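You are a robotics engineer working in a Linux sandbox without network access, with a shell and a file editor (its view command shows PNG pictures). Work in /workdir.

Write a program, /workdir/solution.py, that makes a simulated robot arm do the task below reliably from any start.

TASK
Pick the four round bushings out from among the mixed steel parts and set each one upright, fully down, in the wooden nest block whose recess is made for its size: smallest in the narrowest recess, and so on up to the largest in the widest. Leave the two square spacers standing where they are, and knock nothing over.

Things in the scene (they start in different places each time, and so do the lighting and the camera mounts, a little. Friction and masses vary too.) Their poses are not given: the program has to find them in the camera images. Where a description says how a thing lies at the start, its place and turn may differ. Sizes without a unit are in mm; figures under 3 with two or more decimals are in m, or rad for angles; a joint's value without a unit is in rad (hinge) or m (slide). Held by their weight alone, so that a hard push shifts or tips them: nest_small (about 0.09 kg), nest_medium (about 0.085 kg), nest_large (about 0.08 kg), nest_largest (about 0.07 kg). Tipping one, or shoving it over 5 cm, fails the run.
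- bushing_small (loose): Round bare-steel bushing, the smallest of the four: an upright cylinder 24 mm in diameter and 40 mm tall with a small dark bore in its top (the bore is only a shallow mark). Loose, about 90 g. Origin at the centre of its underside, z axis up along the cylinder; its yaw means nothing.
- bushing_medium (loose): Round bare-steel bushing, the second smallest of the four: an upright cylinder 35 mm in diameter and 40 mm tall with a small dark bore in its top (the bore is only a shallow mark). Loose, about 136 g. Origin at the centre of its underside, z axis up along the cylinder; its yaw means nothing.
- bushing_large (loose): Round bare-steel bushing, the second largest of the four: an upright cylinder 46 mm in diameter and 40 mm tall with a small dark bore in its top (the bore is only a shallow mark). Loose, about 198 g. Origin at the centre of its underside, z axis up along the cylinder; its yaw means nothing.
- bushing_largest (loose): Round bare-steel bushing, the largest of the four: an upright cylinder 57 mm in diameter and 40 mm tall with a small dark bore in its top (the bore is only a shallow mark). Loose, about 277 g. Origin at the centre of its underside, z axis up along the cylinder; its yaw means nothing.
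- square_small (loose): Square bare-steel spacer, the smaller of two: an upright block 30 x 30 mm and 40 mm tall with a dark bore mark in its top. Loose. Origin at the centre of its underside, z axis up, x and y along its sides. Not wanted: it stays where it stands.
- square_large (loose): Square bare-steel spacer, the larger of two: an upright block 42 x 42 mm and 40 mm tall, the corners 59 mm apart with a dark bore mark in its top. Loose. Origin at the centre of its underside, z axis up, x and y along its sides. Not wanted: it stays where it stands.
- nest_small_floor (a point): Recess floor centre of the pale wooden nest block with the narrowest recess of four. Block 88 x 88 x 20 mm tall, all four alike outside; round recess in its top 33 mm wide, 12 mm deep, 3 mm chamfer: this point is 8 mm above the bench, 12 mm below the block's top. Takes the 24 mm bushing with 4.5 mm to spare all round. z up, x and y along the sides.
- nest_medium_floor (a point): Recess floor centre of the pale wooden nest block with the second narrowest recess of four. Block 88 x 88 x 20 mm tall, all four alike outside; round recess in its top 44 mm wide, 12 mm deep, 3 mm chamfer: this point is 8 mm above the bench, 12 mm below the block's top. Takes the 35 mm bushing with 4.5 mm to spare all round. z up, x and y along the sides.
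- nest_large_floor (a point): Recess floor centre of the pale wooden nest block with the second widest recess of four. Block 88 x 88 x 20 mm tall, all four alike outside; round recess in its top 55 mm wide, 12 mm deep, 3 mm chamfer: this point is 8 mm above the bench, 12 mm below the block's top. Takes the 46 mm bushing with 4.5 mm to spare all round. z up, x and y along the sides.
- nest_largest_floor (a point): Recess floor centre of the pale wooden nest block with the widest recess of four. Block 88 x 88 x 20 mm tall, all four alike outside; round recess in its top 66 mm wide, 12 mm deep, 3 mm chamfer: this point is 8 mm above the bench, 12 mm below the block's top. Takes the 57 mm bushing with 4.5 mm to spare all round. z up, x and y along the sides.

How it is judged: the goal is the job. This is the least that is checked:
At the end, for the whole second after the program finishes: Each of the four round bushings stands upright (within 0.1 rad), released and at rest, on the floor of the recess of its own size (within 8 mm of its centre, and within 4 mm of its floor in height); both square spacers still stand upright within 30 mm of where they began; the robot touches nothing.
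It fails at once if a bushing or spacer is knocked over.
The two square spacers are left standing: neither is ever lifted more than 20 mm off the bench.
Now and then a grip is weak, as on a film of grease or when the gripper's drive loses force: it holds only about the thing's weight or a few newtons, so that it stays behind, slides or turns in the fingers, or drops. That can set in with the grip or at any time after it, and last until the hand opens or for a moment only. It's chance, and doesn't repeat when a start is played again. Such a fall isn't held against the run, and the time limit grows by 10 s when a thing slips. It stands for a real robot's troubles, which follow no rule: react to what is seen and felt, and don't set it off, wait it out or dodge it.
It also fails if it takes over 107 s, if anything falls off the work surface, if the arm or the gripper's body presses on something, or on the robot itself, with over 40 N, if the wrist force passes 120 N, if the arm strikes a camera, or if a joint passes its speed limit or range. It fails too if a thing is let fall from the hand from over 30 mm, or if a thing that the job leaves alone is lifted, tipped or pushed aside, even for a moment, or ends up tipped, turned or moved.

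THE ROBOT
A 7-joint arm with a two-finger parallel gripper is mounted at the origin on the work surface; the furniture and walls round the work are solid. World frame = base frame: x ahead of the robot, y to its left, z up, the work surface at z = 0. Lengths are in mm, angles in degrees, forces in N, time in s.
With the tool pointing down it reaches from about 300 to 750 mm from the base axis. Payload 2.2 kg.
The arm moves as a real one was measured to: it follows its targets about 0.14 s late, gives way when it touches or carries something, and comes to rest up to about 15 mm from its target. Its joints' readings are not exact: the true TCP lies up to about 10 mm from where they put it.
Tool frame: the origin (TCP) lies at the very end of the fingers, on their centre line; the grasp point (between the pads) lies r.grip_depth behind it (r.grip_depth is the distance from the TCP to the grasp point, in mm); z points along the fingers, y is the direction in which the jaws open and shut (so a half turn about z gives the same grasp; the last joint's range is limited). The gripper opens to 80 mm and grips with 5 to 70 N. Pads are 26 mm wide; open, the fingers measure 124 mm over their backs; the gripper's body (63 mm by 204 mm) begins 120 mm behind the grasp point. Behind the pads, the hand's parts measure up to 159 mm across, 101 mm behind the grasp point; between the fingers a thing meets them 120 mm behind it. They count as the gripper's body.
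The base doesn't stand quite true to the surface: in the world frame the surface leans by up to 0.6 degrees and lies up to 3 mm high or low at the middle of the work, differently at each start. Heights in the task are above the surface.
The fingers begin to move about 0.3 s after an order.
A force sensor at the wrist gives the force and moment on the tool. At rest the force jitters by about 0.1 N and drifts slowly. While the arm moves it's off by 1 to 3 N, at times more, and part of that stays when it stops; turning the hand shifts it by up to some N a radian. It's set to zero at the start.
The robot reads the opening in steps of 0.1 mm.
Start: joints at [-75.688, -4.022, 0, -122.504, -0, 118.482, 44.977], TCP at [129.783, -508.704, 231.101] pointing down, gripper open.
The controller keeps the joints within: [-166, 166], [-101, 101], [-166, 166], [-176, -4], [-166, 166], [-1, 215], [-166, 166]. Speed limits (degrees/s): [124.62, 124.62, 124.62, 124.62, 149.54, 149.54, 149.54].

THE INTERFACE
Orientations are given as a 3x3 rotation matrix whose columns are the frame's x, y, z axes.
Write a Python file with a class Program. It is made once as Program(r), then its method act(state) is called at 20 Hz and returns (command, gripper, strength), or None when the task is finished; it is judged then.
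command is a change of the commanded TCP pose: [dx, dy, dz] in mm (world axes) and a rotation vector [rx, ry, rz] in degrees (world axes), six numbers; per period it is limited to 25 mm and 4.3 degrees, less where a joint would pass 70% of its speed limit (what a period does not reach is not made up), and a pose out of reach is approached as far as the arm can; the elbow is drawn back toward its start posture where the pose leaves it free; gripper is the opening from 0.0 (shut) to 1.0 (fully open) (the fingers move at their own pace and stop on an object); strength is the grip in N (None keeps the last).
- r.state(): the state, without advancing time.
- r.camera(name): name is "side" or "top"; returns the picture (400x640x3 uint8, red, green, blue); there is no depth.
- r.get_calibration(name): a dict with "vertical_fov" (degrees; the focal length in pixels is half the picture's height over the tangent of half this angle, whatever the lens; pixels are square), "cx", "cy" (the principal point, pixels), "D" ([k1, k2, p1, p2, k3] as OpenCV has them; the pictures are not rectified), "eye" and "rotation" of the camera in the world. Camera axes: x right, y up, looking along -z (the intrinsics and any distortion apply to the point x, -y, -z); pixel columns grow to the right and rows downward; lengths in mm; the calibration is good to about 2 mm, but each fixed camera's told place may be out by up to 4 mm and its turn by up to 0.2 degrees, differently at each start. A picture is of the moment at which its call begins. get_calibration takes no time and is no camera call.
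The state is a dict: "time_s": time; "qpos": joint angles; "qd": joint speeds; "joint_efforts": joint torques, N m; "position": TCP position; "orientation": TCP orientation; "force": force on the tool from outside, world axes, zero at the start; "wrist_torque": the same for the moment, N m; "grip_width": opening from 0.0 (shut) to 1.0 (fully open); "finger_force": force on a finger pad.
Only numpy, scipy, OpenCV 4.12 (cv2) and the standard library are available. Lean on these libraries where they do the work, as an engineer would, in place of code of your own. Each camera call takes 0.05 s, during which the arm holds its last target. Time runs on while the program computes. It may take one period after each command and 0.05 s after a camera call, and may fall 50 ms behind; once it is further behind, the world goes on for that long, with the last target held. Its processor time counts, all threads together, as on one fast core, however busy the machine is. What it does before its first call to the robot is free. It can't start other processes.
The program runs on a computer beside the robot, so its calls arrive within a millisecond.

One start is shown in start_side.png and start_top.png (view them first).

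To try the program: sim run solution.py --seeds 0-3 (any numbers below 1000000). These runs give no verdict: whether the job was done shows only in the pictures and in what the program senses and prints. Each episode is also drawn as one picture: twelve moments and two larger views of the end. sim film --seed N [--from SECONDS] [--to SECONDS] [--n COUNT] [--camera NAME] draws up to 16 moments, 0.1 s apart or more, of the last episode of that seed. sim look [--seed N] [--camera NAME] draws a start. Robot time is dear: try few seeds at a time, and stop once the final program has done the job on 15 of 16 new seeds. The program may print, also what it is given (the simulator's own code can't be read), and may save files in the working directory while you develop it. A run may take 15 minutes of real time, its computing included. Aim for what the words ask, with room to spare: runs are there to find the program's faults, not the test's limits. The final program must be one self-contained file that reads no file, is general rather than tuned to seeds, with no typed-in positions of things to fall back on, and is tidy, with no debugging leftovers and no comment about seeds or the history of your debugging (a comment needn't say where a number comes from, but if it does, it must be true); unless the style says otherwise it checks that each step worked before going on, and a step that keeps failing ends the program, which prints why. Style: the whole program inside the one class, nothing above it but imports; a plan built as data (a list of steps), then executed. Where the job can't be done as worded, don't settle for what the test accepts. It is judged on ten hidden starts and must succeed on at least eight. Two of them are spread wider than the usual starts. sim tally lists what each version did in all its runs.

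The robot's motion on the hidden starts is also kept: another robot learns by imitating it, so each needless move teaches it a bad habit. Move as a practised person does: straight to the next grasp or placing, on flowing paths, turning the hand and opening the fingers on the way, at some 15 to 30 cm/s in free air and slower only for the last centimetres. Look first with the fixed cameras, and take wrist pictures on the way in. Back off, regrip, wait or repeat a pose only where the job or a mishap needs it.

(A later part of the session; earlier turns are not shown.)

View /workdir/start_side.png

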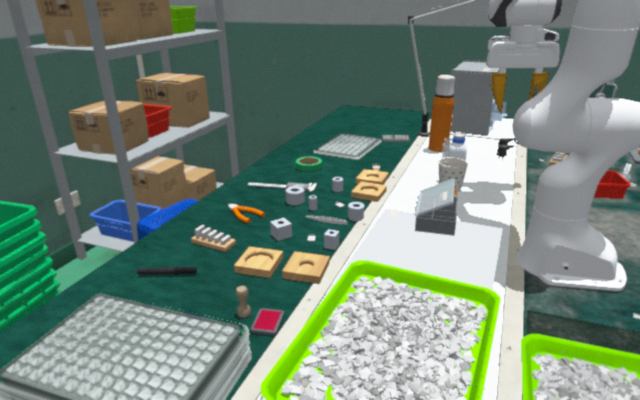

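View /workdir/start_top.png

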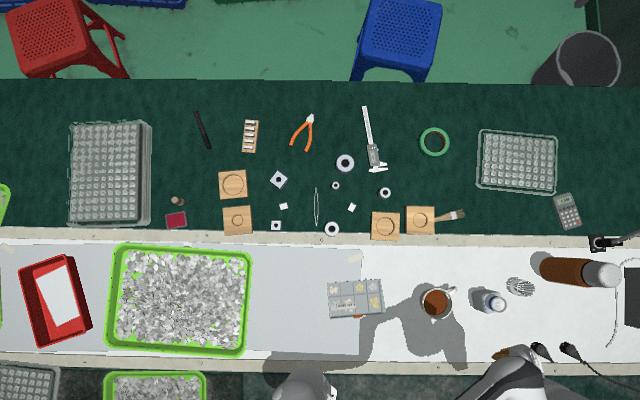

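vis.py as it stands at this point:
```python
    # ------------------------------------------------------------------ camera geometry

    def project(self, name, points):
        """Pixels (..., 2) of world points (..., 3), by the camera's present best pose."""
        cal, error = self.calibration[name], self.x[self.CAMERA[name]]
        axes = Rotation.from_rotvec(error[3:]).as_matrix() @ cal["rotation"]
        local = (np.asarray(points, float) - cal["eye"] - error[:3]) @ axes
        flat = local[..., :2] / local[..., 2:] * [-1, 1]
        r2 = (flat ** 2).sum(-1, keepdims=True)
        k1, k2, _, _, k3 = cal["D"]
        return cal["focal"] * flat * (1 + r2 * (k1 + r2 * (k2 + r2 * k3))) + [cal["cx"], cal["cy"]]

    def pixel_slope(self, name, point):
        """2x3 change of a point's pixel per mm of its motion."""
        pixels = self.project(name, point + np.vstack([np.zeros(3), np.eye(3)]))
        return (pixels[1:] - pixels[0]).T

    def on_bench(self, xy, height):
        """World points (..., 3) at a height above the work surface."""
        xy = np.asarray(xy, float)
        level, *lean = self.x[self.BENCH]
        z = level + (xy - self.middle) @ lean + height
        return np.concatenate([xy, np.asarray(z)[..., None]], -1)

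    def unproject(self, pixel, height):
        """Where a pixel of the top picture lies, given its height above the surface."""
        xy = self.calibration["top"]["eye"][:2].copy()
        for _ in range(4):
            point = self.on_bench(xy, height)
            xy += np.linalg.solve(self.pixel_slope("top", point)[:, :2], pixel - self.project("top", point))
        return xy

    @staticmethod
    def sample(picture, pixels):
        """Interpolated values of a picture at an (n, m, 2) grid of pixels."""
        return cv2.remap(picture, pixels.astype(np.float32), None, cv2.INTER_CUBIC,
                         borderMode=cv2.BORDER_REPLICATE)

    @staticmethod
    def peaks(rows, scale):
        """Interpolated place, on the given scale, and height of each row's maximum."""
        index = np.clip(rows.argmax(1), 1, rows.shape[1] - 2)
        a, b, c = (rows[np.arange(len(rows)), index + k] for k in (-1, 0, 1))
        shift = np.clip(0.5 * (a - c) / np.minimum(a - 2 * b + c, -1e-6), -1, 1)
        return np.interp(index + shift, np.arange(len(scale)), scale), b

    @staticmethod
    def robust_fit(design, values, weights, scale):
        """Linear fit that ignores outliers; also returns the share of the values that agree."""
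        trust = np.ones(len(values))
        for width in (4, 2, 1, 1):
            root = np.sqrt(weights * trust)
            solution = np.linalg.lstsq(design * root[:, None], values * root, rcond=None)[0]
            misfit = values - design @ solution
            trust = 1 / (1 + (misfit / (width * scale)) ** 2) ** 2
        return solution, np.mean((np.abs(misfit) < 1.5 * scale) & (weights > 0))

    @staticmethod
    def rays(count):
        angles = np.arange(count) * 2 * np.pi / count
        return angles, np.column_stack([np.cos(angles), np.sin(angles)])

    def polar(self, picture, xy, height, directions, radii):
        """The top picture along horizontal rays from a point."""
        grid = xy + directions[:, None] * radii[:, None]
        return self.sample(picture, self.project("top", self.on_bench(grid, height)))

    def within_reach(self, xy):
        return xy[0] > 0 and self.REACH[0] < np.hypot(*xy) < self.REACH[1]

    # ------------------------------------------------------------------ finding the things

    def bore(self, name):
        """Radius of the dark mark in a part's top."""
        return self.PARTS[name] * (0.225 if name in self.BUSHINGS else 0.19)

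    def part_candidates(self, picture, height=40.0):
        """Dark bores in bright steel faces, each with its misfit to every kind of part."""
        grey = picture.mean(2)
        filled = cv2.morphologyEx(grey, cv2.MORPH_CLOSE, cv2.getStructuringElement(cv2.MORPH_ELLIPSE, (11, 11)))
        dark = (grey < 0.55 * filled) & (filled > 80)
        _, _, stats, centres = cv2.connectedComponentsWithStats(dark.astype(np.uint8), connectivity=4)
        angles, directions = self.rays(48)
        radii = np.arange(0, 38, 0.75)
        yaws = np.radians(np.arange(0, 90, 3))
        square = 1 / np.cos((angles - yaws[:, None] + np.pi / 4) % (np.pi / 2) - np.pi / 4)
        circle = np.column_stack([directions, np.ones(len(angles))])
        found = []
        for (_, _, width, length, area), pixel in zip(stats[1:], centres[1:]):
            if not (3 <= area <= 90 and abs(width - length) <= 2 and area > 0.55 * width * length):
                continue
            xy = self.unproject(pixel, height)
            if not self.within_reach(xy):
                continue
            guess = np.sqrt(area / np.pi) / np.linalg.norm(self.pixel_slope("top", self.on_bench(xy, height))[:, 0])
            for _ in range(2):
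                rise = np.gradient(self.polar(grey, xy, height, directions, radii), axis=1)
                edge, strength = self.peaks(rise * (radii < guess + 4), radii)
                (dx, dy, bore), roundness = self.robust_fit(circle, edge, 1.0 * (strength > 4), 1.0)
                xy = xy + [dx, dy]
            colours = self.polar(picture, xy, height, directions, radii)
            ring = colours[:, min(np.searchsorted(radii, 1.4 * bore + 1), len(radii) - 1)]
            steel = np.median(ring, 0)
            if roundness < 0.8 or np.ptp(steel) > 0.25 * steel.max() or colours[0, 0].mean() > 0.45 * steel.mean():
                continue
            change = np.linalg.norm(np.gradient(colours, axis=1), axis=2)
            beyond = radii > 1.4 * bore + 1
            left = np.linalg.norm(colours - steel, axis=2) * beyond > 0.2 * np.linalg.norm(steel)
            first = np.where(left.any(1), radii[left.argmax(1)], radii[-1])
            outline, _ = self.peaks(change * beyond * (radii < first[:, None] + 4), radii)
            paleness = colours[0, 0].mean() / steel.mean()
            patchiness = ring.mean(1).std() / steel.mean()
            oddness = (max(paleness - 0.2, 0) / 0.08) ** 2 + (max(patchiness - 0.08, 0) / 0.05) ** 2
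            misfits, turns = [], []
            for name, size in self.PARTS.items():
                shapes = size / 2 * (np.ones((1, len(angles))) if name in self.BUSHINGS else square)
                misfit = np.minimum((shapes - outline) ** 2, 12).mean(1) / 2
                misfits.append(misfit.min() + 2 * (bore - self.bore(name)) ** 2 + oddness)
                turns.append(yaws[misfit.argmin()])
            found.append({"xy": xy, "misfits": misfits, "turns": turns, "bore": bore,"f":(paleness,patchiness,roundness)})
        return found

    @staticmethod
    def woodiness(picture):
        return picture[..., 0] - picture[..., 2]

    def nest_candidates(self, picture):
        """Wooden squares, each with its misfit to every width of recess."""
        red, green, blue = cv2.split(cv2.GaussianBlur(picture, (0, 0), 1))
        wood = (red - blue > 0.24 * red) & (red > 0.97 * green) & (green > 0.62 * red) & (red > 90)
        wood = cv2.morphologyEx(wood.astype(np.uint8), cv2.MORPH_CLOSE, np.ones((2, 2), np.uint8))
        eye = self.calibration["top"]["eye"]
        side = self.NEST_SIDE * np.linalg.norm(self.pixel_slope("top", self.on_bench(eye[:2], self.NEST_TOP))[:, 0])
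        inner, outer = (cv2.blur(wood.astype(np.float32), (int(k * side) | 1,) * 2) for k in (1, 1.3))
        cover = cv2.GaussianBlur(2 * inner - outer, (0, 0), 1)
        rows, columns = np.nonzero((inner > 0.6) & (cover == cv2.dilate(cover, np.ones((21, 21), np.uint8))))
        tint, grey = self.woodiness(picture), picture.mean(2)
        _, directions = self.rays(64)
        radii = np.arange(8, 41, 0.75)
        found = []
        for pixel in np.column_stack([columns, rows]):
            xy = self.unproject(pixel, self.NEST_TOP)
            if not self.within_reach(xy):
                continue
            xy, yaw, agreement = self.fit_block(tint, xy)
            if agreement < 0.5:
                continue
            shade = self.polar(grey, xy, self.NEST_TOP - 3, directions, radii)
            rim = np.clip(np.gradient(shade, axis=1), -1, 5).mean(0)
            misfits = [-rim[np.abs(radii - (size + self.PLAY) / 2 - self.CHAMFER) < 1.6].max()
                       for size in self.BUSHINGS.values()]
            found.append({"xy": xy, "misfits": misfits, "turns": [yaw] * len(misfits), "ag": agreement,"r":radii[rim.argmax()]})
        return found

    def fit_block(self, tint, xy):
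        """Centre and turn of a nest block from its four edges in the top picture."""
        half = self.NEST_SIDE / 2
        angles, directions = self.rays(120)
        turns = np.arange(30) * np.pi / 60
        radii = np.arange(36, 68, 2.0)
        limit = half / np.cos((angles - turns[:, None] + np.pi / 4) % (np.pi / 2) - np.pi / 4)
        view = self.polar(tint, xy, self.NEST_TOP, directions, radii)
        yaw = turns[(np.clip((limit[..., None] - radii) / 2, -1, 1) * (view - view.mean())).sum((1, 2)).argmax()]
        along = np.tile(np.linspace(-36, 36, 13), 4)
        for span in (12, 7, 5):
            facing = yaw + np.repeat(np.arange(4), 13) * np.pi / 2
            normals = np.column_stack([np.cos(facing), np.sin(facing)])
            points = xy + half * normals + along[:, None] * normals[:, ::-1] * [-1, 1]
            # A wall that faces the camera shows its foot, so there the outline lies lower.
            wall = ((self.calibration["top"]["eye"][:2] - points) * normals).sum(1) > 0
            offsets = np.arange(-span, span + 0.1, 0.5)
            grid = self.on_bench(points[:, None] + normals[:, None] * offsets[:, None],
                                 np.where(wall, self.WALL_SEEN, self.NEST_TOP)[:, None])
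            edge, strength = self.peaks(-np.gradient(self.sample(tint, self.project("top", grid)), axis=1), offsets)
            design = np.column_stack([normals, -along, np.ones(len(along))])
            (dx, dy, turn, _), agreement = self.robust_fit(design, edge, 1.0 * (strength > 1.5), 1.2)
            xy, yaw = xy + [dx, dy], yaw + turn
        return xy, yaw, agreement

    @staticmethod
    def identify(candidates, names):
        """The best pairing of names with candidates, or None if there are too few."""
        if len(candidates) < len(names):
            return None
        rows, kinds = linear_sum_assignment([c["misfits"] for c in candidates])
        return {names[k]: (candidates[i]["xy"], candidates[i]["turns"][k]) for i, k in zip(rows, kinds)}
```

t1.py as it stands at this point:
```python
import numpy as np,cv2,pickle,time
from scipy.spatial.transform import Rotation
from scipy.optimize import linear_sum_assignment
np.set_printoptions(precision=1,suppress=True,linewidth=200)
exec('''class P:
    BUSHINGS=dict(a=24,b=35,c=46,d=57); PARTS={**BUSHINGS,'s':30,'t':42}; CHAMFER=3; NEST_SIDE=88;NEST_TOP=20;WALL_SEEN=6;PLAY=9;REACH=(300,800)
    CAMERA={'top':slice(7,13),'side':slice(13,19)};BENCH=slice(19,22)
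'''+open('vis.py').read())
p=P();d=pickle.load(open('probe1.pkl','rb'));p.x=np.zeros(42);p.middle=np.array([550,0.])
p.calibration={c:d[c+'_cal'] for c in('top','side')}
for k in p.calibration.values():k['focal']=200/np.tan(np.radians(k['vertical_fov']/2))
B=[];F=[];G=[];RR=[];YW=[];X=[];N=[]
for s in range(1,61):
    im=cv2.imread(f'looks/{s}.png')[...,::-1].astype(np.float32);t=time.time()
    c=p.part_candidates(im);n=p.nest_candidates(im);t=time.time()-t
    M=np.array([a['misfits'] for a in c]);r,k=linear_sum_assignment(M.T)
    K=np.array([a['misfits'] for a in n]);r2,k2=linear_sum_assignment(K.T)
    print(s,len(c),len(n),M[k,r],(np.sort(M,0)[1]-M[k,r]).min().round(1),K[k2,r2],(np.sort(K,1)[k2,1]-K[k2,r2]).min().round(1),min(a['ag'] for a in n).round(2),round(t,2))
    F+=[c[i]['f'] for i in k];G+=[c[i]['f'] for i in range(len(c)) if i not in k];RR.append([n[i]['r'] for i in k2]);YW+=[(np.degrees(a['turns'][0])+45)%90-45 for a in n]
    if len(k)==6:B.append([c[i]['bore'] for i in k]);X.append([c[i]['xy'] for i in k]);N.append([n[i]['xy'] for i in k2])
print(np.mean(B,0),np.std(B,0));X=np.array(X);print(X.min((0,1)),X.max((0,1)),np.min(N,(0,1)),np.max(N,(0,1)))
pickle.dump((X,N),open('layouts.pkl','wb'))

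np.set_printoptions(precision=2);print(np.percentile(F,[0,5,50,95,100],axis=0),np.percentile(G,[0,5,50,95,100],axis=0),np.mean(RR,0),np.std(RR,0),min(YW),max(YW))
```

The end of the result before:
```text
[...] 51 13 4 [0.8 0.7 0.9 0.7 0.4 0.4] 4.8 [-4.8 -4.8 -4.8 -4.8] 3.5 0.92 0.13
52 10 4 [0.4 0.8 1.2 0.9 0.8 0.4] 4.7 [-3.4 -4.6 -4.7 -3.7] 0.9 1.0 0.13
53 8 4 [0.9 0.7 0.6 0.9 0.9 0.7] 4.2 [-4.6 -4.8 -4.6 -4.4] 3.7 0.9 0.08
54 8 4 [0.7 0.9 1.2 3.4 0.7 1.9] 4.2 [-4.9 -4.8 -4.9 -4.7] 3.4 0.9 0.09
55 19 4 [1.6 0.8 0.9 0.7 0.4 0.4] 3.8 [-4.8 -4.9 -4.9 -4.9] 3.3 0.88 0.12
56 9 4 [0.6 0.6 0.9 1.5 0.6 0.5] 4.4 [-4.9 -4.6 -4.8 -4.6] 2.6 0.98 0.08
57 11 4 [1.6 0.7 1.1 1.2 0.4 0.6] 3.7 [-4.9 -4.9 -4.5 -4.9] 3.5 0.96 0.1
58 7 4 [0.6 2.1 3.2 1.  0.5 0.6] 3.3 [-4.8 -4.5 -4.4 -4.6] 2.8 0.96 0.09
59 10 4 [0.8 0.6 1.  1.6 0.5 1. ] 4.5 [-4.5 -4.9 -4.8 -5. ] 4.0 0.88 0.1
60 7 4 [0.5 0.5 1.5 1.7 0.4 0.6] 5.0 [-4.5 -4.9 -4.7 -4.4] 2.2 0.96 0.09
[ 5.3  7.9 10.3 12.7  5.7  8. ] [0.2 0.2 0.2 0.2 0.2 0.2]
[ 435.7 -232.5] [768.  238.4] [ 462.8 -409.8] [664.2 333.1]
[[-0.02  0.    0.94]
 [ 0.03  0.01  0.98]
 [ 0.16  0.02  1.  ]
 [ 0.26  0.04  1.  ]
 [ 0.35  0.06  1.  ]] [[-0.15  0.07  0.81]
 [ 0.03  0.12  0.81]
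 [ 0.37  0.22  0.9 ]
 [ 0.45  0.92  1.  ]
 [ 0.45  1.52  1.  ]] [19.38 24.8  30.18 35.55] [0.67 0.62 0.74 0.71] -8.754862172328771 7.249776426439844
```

```bash
cd /workdir; python3 - <<'E'
s=open('vis.py').read()
s=s.replace("max(paleness - 0.2, 0) / 0.08","max(paleness - 0.3, 0) / 0.08").replace("> 0.45 * steel.mean()","> 0.55 * steel.mean()")
s=s.replace('''            misfits = [-rim[np.abs(radii - (size + self.PLAY) / 2 - self.CHAMFER) < 1.6].max()
                       for size in self.BUSHINGS.values()]
''','''            mouths = [(size + self.PLAY) / 2 + self.CHAMFER for size in self.BUSHINGS.values()]
            misfits = [rim[radii > mouth + 4].max() - rim[np.abs(radii - mouth) < 1.6].max() for mouth in mouths]
''').replace("radii = np.arange(8, 41, 0.75)","radii = np.arange(8, 42, 0.75)")
open('vis.py','w').write(s)
s=open('t1.py').read()
s=s.replace("    F+=","""    v=cv2.resize(im[...,::-1].astype(np.uint8),None,fx=2,fy=2)
    for L,kk,h in((c,k,40),(n,k2,20)):
        for j,i in enumerate(kk):
            u=p.project('top',p.on_bench(L[i]['xy'],h))*2; cv2.putText(v,'1234sS'[j],(int(u[0])+6,int(u[1])-6),0,.6,(0,0,255),2)
    V.append(v[230:530,340:980])
    F+=""").replace("B=[];","B=[];V=[];")
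s+="\nS=[46,23,20,25,52,45,35,58,int(X[:,:,0].max(1).argmax())+1,int(np.array(N)[:,:,1].min(1).argmin())+1,54,24];print(S);cv2.imwrite('z1.png',np.vstack([np.hstack([V[i-1] for i in S[j:j+3]]) for j in (0,3,6,9)]))"
open('t1.py','w').write(s)
E
python3 t1.py | sed -n '20p;23p;25p;46p;52p;60,$p'
```

View /workdir/z1.png

```text
20 13 4 [1.1 0.9 1.4 1.2 1.2 0.6] 3.9 [-2.7 -2.9 -1.6 -3.5] 2.3 0.92 0.09
23 23 4 [0.7 0.7 0.6 1.6 0.8 0.7] 4.4 [-3.1 -3.2 -2.9 -3.7] 2.3 0.94 0.17
25 17 4 [0.8 0.9 0.9 1.1 0.3 0.7] 4.5 [-3.8 -3.4 -2.9 -4. ] 3.0 0.92 0.14
46 12 4 [0.6 0.7 2.2 0.7 0.6 0.8] 4.1 [-3.9 -4.4 -4.1 -4.1] 3.8 0.92 0.11
52 16 4 [0.4 0.8 1.2 0.9 0.8 0.4] 4.7 [-2.2 -4.1 -4.1 -3.7] 1.6 1.0 0.13
60 10 4 [0.5 0.5 0.9 0.6 0.3 0.5] 4.9 [-3.5 -4.4 -3.6 -4. ] 3.4 0.96 0.09
[ 5.3  7.9 10.3 12.7  5.7  8. ] [0.2 0.2 0.2 0.2 0.2 0.2]
[ 435.7 -232.5] [768.  238.4] [ 462.8 -409.8] [664.2 333.1]
[[-0.02  0.    0.94]
 [ 0.03  0.01  0.98]
 [ 0.16  0.02  1.  ]
 [ 0.26  0.04  1.  ]
 [ 0.35  0.06  1.  ]] [[-0.15  0.07  0.81]
 [ 0.11  0.11  0.81]
 [ 0.45  0.18  0.9 ]
 [ 0.54  0.7   1.  ]
 [ 0.55  1.52  1.  ]] [19.38 24.8  30.18 35.55] [0.67 0.62 0.74 0.71] -8.754862172328771 7.249776426439844
[46, 23, 20, 25, 52, 45, 35, 58, 39, 46, 54, 24]
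```

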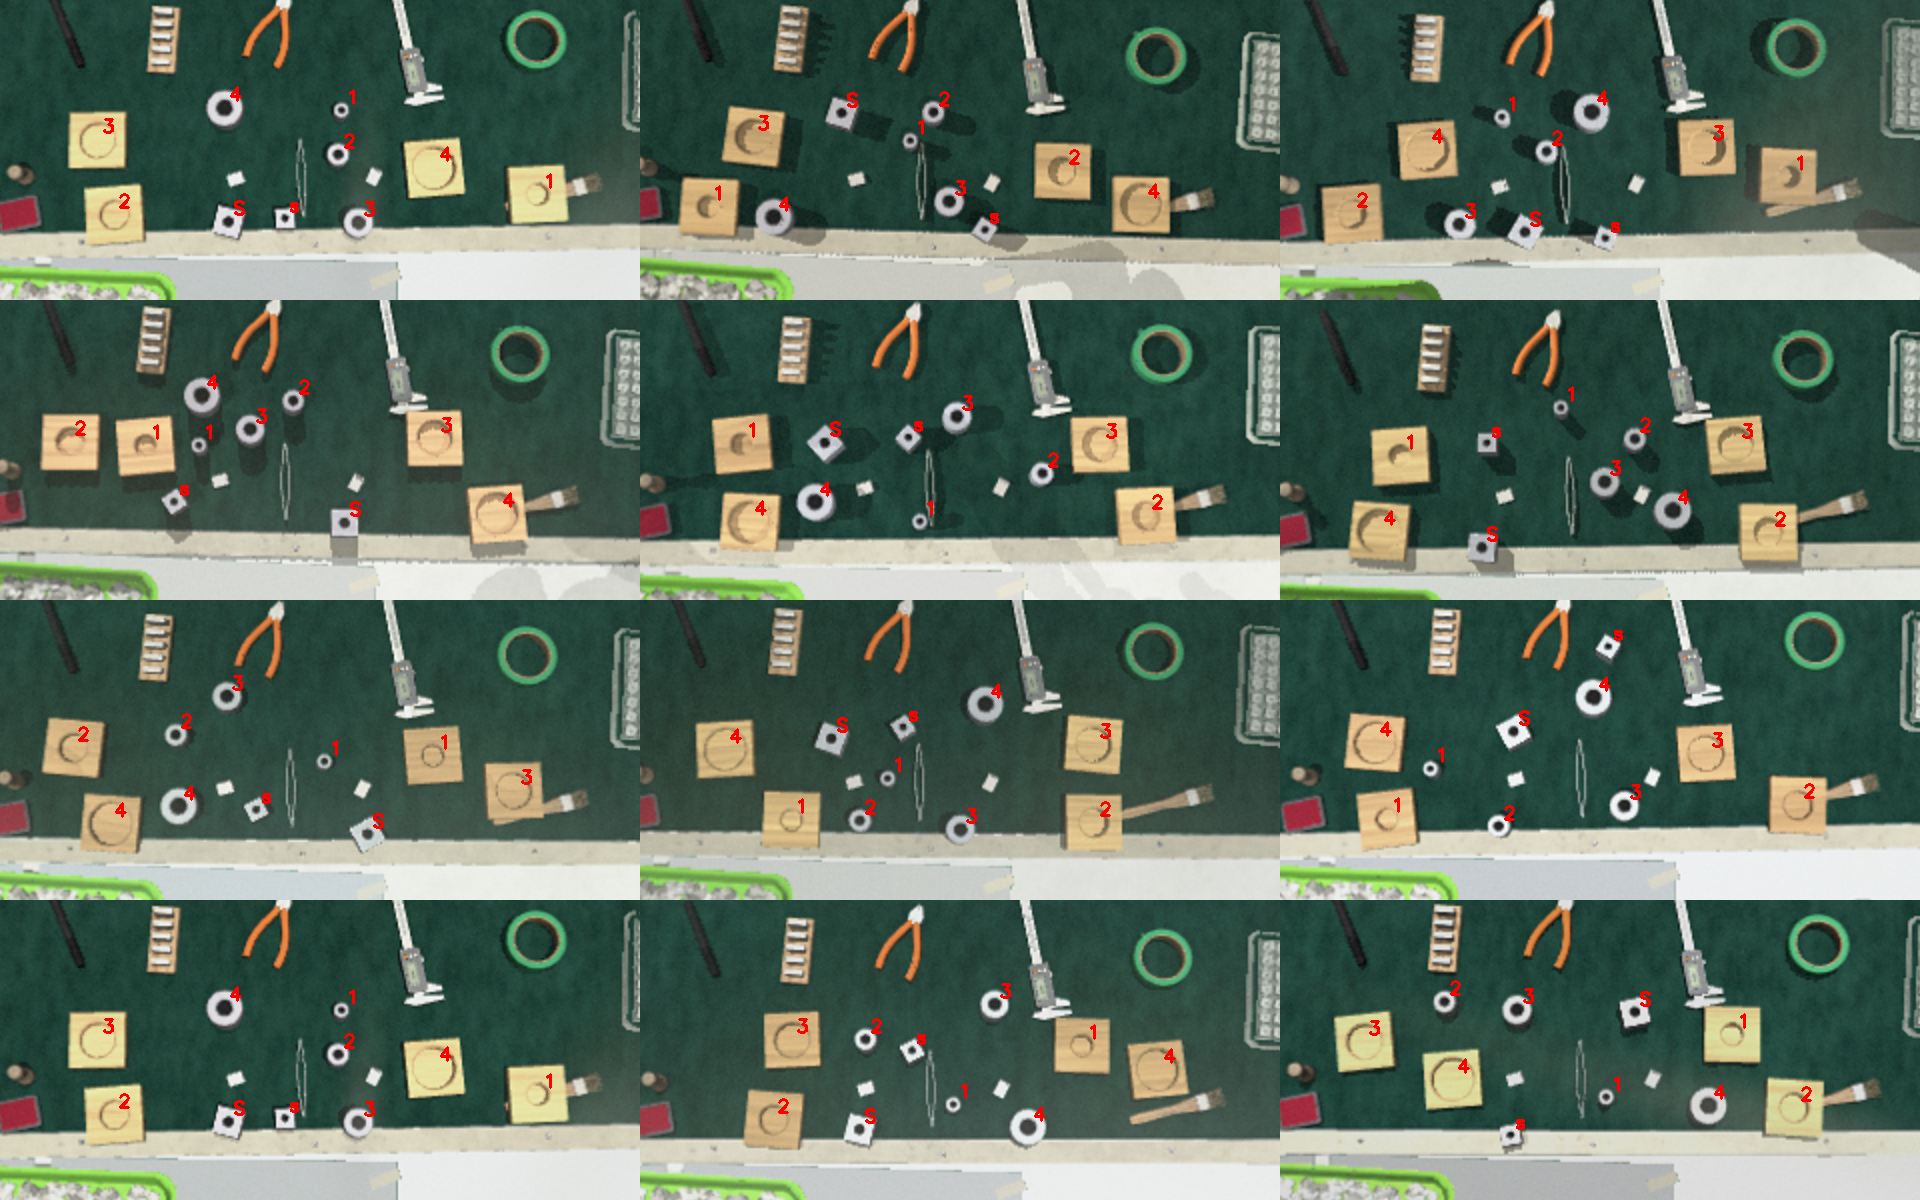

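```bash
cd /workdir; cat > vis2.py <<'E'

    # ------------------------------------------------------------------ outlines in pictures

    @staticmethod
    def hull(pixels):
        return cv2.convexHull(pixels.reshape(-1, 2).astype(np.float32))[:, 0]

    @staticmethod
    def outline(corners, spacing=1.5):
        """Evenly spaced points round a convex polygon, and the outward normals there."""
        sides = np.roll(corners, -1, 0) - corners
        lengths = np.linalg.norm(sides, axis=1)
        ends = np.cumsum(lengths)
        along = np.arange(spacing / 2, ends[-1], spacing)
        index = np.searchsorted(ends, along)
        tangents = sides[index] / lengths[index, None]
        points = corners[index] + tangents * (along - (ends - lengths)[index])[:, None]
        normals = tangents[:, ::-1] * [1, -1]
        return points, normals * np.sign(((points - corners.mean(0)) * normals).sum(1))[:, None]

    @staticmethod
    def uncovered(points, hulls, margin=1.5):
        """Which pixels lie clear of all the polygons."""
        return np.array([all(cv2.pointPolygonTest(h, (float(u), float(v)), True) < -margin for h in hulls)
                         for u, v in points], bool)

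    def coarse_shift(self, likeness, points, normals, span):
        """Whole-pixel shift that puts high likeness inside an outline and low outside it."""
        steps = np.arange(-span, span + 1)
        shifts = np.stack(np.meshgrid(steps, steps), -1).reshape(-1, 1, 2)
        inside, outside = (self.sample(likeness, points + shifts + k * normals) for k in (-1.1, 1.1))
        return shifts[(inside - outside).sum(1).argmax(), 0].astype(float)

    def fine_shift(self, picture, points, normals, shift):
        """Sub-pixel shift that lays an outline on the picture's edges, and its 2x2 covariance.

        None if too little of the outline is seen."""
        if len(points) < 10:
            return None
        design = np.column_stack([normals, np.ones(len(points))])
        for span in (2.0, 1.5):
            offsets = np.arange(-span, span + 0.01, 0.25)
            colours = self.sample(picture, (points + shift)[:, None] + normals[:, None] * offsets[:, None])
            change = np.linalg.norm(colours[:, 4:] - colours[:, :-4], axis=2)
            edge, strength = self.peaks(change, offsets[2:-2])
            weights = 1.0 * ((strength > 10) & (np.abs(edge) < span - 0.55))
            if weights.sum() < 8:
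                return None
            (du, dv, _), agreement = self.robust_fit(np.vstack([design, [0, 0, 3]]), np.r_[edge, 0],
                                                     np.r_[weights, 1], 0.3)
            shift = shift + [du, dv]
        self.dbg = (points + shift, normals, edge - normals @ [du, dv], weights, agreement)
        if agreement < 0.5:
            return None
        support = (normals.T * weights) @ normals + 1e-3 * np.eye(2)
        return shift, 0.5 ** 2 * np.linalg.inv(support) + 0.15 ** 2 * np.eye(2)

    def rim(self, name, height):
        """World points round a thing at a height above the surface."""
        if name in self.BUSHINGS:
            flat = self.rays(24)[1] * self.BUSHINGS[name] / 2
        else:
            angles = self.turn[name] + np.pi / 4 + np.arange(4) * np.pi / 2
            flat = np.column_stack([np.cos(angles), np.sin(angles)]) * self.PARTS.get(name, self.NEST_SIDE) / 2 ** 0.5
        return self.on_bench(self.xy(name) + flat, height)

    def top_height(self, name):
        return self.HEIGHT if name in self.PARTS else self.NEST_TOP

    def register_side(self, picture):
        """Tie the side camera and the surface to the things found from above."""
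        eye = self.calibration["side"]["eye"][:2]
        names = sorted(self.slot, key=lambda name: np.linalg.norm(self.xy(name) - eye))
        outlines, nearer = {}, []
        for name in names:
            top, foot = (self.project("side", self.rim(name, h)) for h in (self.top_height(name), 0))
            points, normals = self.outline(self.hull(top), 1.0)
            keep = self.uncovered(points, nearer)
            outlines[name] = points[keep], normals[keep], self.project("side", self.top_of(name))
            nearer.append(self.hull(np.vstack([top, foot])))
        points, normals = (np.vstack([o[k] for o in outlines.values()])[::2] for k in (0, 1))
        common = self.coarse_shift(picture[..., 0].copy(), points, normals, 7)
        for name, (points, normals, centre) in outlines.items():
            fit = self.fine_shift(picture, points, normals, common)
            if fit:
                self.observe_thing("side", name, centre + fit[0], fit[1] + 0.15 ** 2 * np.eye(2))

    def finger_hulls(self, tool, width):
        """The two fingers' outlines in the side picture."""
        return [self.hull(self.project("side", np.array([[x, side * (width / 2 + y), -back, 1] for back, thick in self.FINGER
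                          for y in (0, thick) for x in (-self.PAD / 2, self.PAD / 2)]) @ tool[:3].T))
                for side in (-1, 1)]

    def sight_fingers(self, picture, state):
        """Correct the arm's model by where the side camera sees the fingers."""
        tool, _ = self.true_tool(state)
        hulls = self.finger_hulls(tool, state["grip_width"] * self.OPENING)
        body = self.hull(self.project("side", np.array([[x, y, -back, 1] for x in (-22, 22) for y in (-102, 102)
                                                        for back in (self.BODY, 200)]) @ tool[:3].T))
        root = self.project("side", tool[:3] @ [0, 0, -self.BODY, 1])
        points, normals = [], []
        for own, other in (hulls, hulls[::-1]):
            p, n = self.outline(own)
            keep = self.uncovered(p, [other, body]) & (n[:, 1] > -0.5)
            points.append(p[keep])
            normals.append(n[keep])
        points, normals = np.vstack(points), np.vstack(normals)
        red, green, blue = cv2.split(picture)
        ochre = np.clip(np.minimum((red - 2.5 * blue) / 40, (green - 0.45 * red) / 12), 0, 1)
        shift = self.coarse_shift(ochre, points, normals, 7)
        facing = tool[:3, 0] @ (self.calibration["side"]["eye"] - tool[:3, 3])
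        if abs(facing) > 0.4 * np.linalg.norm(self.calibration["side"]["eye"] - tool[:3, 3]):
            lip = self.project("side", np.array([[np.sign(facing) * self.LIP, y, -self.BODY, 1]
                                                 for y in np.linspace(-85, 85, 36)]) @ tool[:3].T)
            lip = lip[self.uncovered(lip, [self.hull(np.vstack([h, h - [0, 8]])) for h in hulls], 0)]
            across = self.project("side", tool[:3] @ [0, 50, -self.BODY, 1]) - root
            down = across[::-1] * [-1, 1] * np.sign(across[0]) / np.linalg.norm(across)
            points, normals = np.vstack([points, lip]), np.vstack([normals, np.tile(down, (len(lip), 1))])
        fit = self.fine_shift(picture, points, normals, shift)
        return bool(fit) and self.observe_tool("side", state, 70, *fit)

    def sight_wrist(self, picture, state):
        """Correct the arm's model by where the top camera sees the dark cap on the wrist."""
        tool, _ = self.true_tool(state)
        back, radius = self.CAP
        ring = np.column_stack([self.rays(48)[1] * radius, np.tile([-back, 1], (48, 1))])
        points, normals = self.outline(self.hull(self.project("top", ring @ tool[:3].T)))
        if not ((points > 4) & (points < np.subtract(picture.shape[1::-1], 4))).all():
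            return False
        dark = np.clip((140 - picture[..., 1]) / 60, 0, 1)
        fit = self.fine_shift(picture, points, normals, self.coarse_shift(dark, points, normals, 7))
        return bool(fit) and self.observe_tool("top", state, back, *fit)

    # ------------------------------------------------------------------ calibration filter

    def xy(self, name):
        return self.x[self.slot[name]].copy()

    def top_of(self, name):
        return self.on_bench(self.xy(name), self.top_height(name))

    def joint_frames(self, angles):
        frame, frames = np.eye(4), []
        for (a, d, twist), angle in zip(self.LINKS, angles):
            ct, st, c, s = np.cos(np.radians(twist)), np.sin(np.radians(twist)), np.cos(angle), np.sin(angle)
            frame = frame @ [[c, -s, 0, a], [s * ct, c * ct, -st, -d * st], [s * st, c * st, ct, d * ct], [0, 0, 0, 1]]
            frames.append(frame)
        return np.array(frames)

    def true_tool(self, state):
        """The tool's pose (4x4) and the joints' frames, with the joints' errors taken out."""
        told = np.eye(4)
        told[:3, :3], told[:3, 3] = state["orientation"], state["position"]
        angles = np.radians(state["qpos"])
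        frames = self.joint_frames(angles + self.x[self.JOINTS])
        return frames[-1] @ np.linalg.inv(self.joint_frames(angles)[-1]) @ told, frames

    def observe(self, camera, point, motion, pixel, noise):
        """Kalman update from a point's pixel; motion is the point's 3xN slope to the unknowns."""
        motion[:, self.CAMERA[camera]] = np.hstack(
            [-np.eye(3), -np.cross(np.eye(3), point - self.calibration[camera]["eye"]).T])
        slope = self.pixel_slope(camera, point) @ motion
        surprise = pixel - self.project(camera, point)
        weight = np.linalg.inv(slope @ self.cov @ slope.T + noise)
        self.last = (camera, surprise, surprise @ weight @ surprise)
        if surprise @ weight @ surprise > 20:
            return False
        gain = self.cov @ slope.T @ weight
        self.x += gain @ surprise
        self.cov -= gain @ slope @ self.cov
        self.cov = (self.cov + self.cov.T) / 2
        return True

    def observe_thing(self, camera, name, pixel, noise):
        motion = np.zeros((3, len(self.x)))
        motion[:2, self.slot[name]] = np.eye(2)
        motion[2, self.BENCH] = [1, *(self.xy(name) - self.middle)]
        return self.observe(camera, self.top_of(name), motion, pixel, noise)

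    def observe_tool(self, camera, state, back, shift, noise):
        tool, frames = self.true_tool(state)
        point = tool[:3] @ [0, 0, -back, 1]
        motion = np.zeros((3, len(self.x)))
        motion[:, self.JOINTS] = np.cross(frames[:, :3, 2], point - frames[:, :3, 3]).T
        return self.observe(camera, point, motion, self.project(camera, point) + shift, noise + 0.15 ** 2 * np.eye(2))
E
cat > t2.py <<'E'
import numpy as np,cv2,pickle,time
from scipy.spatial.transform import Rotation
from scipy.optimize import linear_sum_assignment
np.set_printoptions(precision=2,suppress=True,linewidth=200)
exec('''class P:
    BUSHINGS=dict(a=24,b=35,c=46,d=57); PARTS={**BUSHINGS,'s':30,'t':42}; CHAMFER=3; NEST_SIDE=88;NEST_TOP=20;WALL_SEEN=6;PLAY=9;REACH=(300,800);HEIGHT=40;OPENING=80;PAD=26
    CAMERA={'top':slice(7,13),'side':slice(13,19)};BENCH=slice(19,22);JOINTS=slice(0,7)
    LINKS=[(0,333,0),(0,0,-90),(0,316,90),(82.5,0,90),(-82.5,384,-90),(0,0,90),(88,0,90)]
    FINGER=[(0,1.5),(38,19),(80,34),(123,39.5)];BODY=139;LIP=18;CAP=(395,36)
'''+open('vis.py').read()+open('vis2.py').read())
p=P();d=pickle.load(open('probe1.pkl','rb'));p.x=np.zeros(42);p.middle=np.array([550,0.])
p.cov=np.diag(np.r_[[.006]*7,([2.5]*3+[.002]*3)*2,2,.005,.005,[30]*20]**2)
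p.calibration={c:d[c+'_cal'] for c in('top','side')}
for k in p.calibration.values():k['focal']=200/np.tan(np.radians(k['vertical_fov']/2))
im=d['pics'][0][2].astype(np.float32)
f={**p.identify(p.part_candidates(im),list(p.PARTS)),**p.identify(p.nest_candidates(im),list('ABCD'))}
p.slot={};p.turn={}
for i,(n,(xy,t)) in enumerate(f.items()): p.slot[n]=slice(22+2*i,24+2*i);p.turn[n]=t;p.x[p.slot[n]]=xy
for n,px in [(n,p.project('top',p.top_of(n))) for n in f]: p.observe_thing('top',n,px,.2**2*np.eye(2))
o=p.observe_thing
def ot(*a):
    r=o(*a);print(a[1],p.last,p.dbg[-1]);return r
p.observe_thing=ot
p.register_side(d['pics'][1][2].astype(np.float32));print(p.x[:22])
T={'top':[],'side':[]}
for c,st,im in d['pics']:
    t=time.time();p.last=None;p.dbg=None;ok=(p.sight_wrist if c=='top' else p.sight_fingers)(im.astype(np.float32),st)
    print(c,ok,p.last,p.dbg and (round(p.dbg[-1],2),np.median(p.dbg[2]).round(2)),p.true_tool(st)[0][:3,3]-st['position'],round(time.time()-t,3))
    if p.dbg:
        pts,n,e,w,_=p.dbg;c0=np.round(pts.mean(0));v=cv2.resize(cv2.getRectSubPix(im,(71,71),tuple(c0)),None,fx=7,fy=7,interpolation=cv2.INTER_CUBIC)[...,::-1].copy()
        for a,b,k,ww in zip(pts,n,e,w):
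            cv2.circle(v,tuple(np.round((a-c0+35.5)*7-.5).astype(int)),1,(0,0,255),-1)
            if ww: cv2.circle(v,tuple(np.round((a+b*k-c0+35.5)*7-.5).astype(int)),1,(255,255,0),-1)
        T[c].append(v)
print(p.x[:22],np.degrees(p.x[:7]))
A=T['side'][1:]+T['top'][:3];A+=[A[0]*0]*12;cv2.imwrite('z1.png',np.vstack([np.hstack(A[i:i+4]) for i in(0,4,8)]))
E
python3 t2.py
```

View /workdir/z1.png

```text
B ('side', array([ 0.37, -1.82]), np.float64(0.7923749943313829)) 0.9689922480620154
D ('side', array([-0.01, -0.22]), np.float64(0.23980888513573545)) 0.9824561403508771
a ('side', array([0.17, 0.34]), np.float64(0.7805762018710081)) 0.75
d ('side', array([-0.42,  0.7 ]), np.float64(3.530006995780613)) 1.0
s ('side', array([-0.23, -0.3 ]), np.float64(1.0220697066876525)) 0.9428571428571428
c ('side', array([ 0.09, -0.04]), np.float64(0.05346273185326278)) 0.9736842105263158
b ('side', array([0.02, 0.15]), np.float64(0.1915449614811461)) 0.8275862068965517
t ('side', array([ 0.24, -0.08]), np.float64(0.44227463830070923)) 0.9024390243902439
C ('side', array([-0.16, -0.22]), np.float64(0.7026926397534111)) 0.9375
A ('side', array([ 0.41, -0.28]), np.float64(2.1442778678047234)) 0.9305555555555556
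[ 0.    0.    0.    0.    0.    0.    0.    0.33 -0.54  0.03 -0.   -0.   -0.   -0.38  0.67 -0.71  0.   -0.   -0.    0.44 -0.01  0.  ]
top False None None [-0.  0.  0.] 0.001
side True ('side', array([2.27, 1.65]), np.float64(2.7181289535482147)) (np.float64(0.56), np.float64(-0.04)) [-5.66  1.07 -3.54] 0.006
top False None (np.float64(0.49), np.float64(0.19)) [-6.1  -2.3  -3.95] 0.005
side True ('side', array([0.05, 0.12]), np.float64(0.11884183653471776)) (np.float64(0.78), np.float64(0.02)) [-6.2  -2.2  -4.28] 0.007
top True ('top', array([-2.19, -0.3 ]), np.float64(1.9546115272043028)) (np.float64(0.54), np.float64(-0.34)) [-5.4  -2.17 -3.81] 0.004
side True ('side', array([ 0.14, -0.35]), np.float64(1.2324287659540452)) (np.float64(0.69), np.float64(0.23)) [-5.91 -2.34 -3.4 ] 0.006
top True ('top', array([-0.13,  0.01]), np.float64(0.15447494391039415)) (np.float64(0.58), np.float64(-0.43)) [-6.06 -2.1  -3.33] 0.004
side True ('side', array([ 0.03, -0.17]), np.float64(0.34864847830056006)) (np.float64(0.75), np.float64(0.13)) [-6.21 -2.26 -3.19] 0.007
top False ('top', array([-0.69,  2.02]), np.float64(23.852163848373877)) (np.float64(0.5), np.float64(-0.42)) [-5.27 -3.58 -2.93] 0.004
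side True ('side', array([-0.15,  0.42]), np.float64(2.174684663512157)) (np.float64(0.61), np.float64(0.24)) [-4.88 -3.23 -2.85] 0.007
top True ('top', array([ 0.89, -0.8 ]), np.float64(2.8303649642632545)) (np.float64(0.56), np.float64(-0.43)) [-3.84 -6.48 -3.89] 0.004
side True ('side', array([-0.17, -0.46]), np.float64(2.0629954362877108)) (np.float64(0.61), np.float64(0.22)) [-3.63 -7.13 -3.69] 0.006
top True ('top', array([0.15, 0.2 ]), np.float64(0.4120894329158664)) (np.float64(0.53), np.float64(-0.42)) [-0.81 -8.25 -4.02] 0.004
side True ('side', array([-0.13, -0.43]), np.float64(1.519355261635676)) (np.float64(0.63), np.float64(0.34)) [-0.74 -8.81 -3.66] 0.007
top False None (np.float64(0.47), np.float64(-0.12)) [-0.78 -8.73 -3.75] 0.004
side True ('side', array([0.03, 0.18]), np.float64(0.3175801489152806)) (np.float64(0.8), np.float64(0.18)) [-0.78 -8.64 -3.84] 0.007
top False ('top', array([0.7, 2.2]), np.float64(71.86995503483084)) (np.float64(0.6), np.float64(-0.42)) [-4.79 -6.81 -3.33] 0.004
side True ('side', array([0.03, 0.33]), np.float64(1.4685469960581794)) (np.float64(0.91), np.float64(0.28)) [-4.93 -6.76 -3.23] 0.006
top False ('top', array([-2.11,  1.94]), np.float64(107.18544445634885)) (np.float64(0.56), np.float64(-0.63)) [-7.67 -4.58 -3.35] 0.004
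side True ('side', array([ 0.1 , -0.24]), np.float64(0.7325683125581202)) (np.float64(0.85), np.float64(0.15)) [-7.71 -4.68 -3.38] 0.006
[-0.    0.   -0.01 -0.01 -0.01 -0.   -0.   -0.13 -2.41  3.04 -0.   -0.    0.   -0.94  0.42 -0.89  0.   -0.    0.   -0.47 -0.01  0.  ] [-0.2   0.04 -0.38 -0.4  -0.43 -0.14 -0.  ]
```

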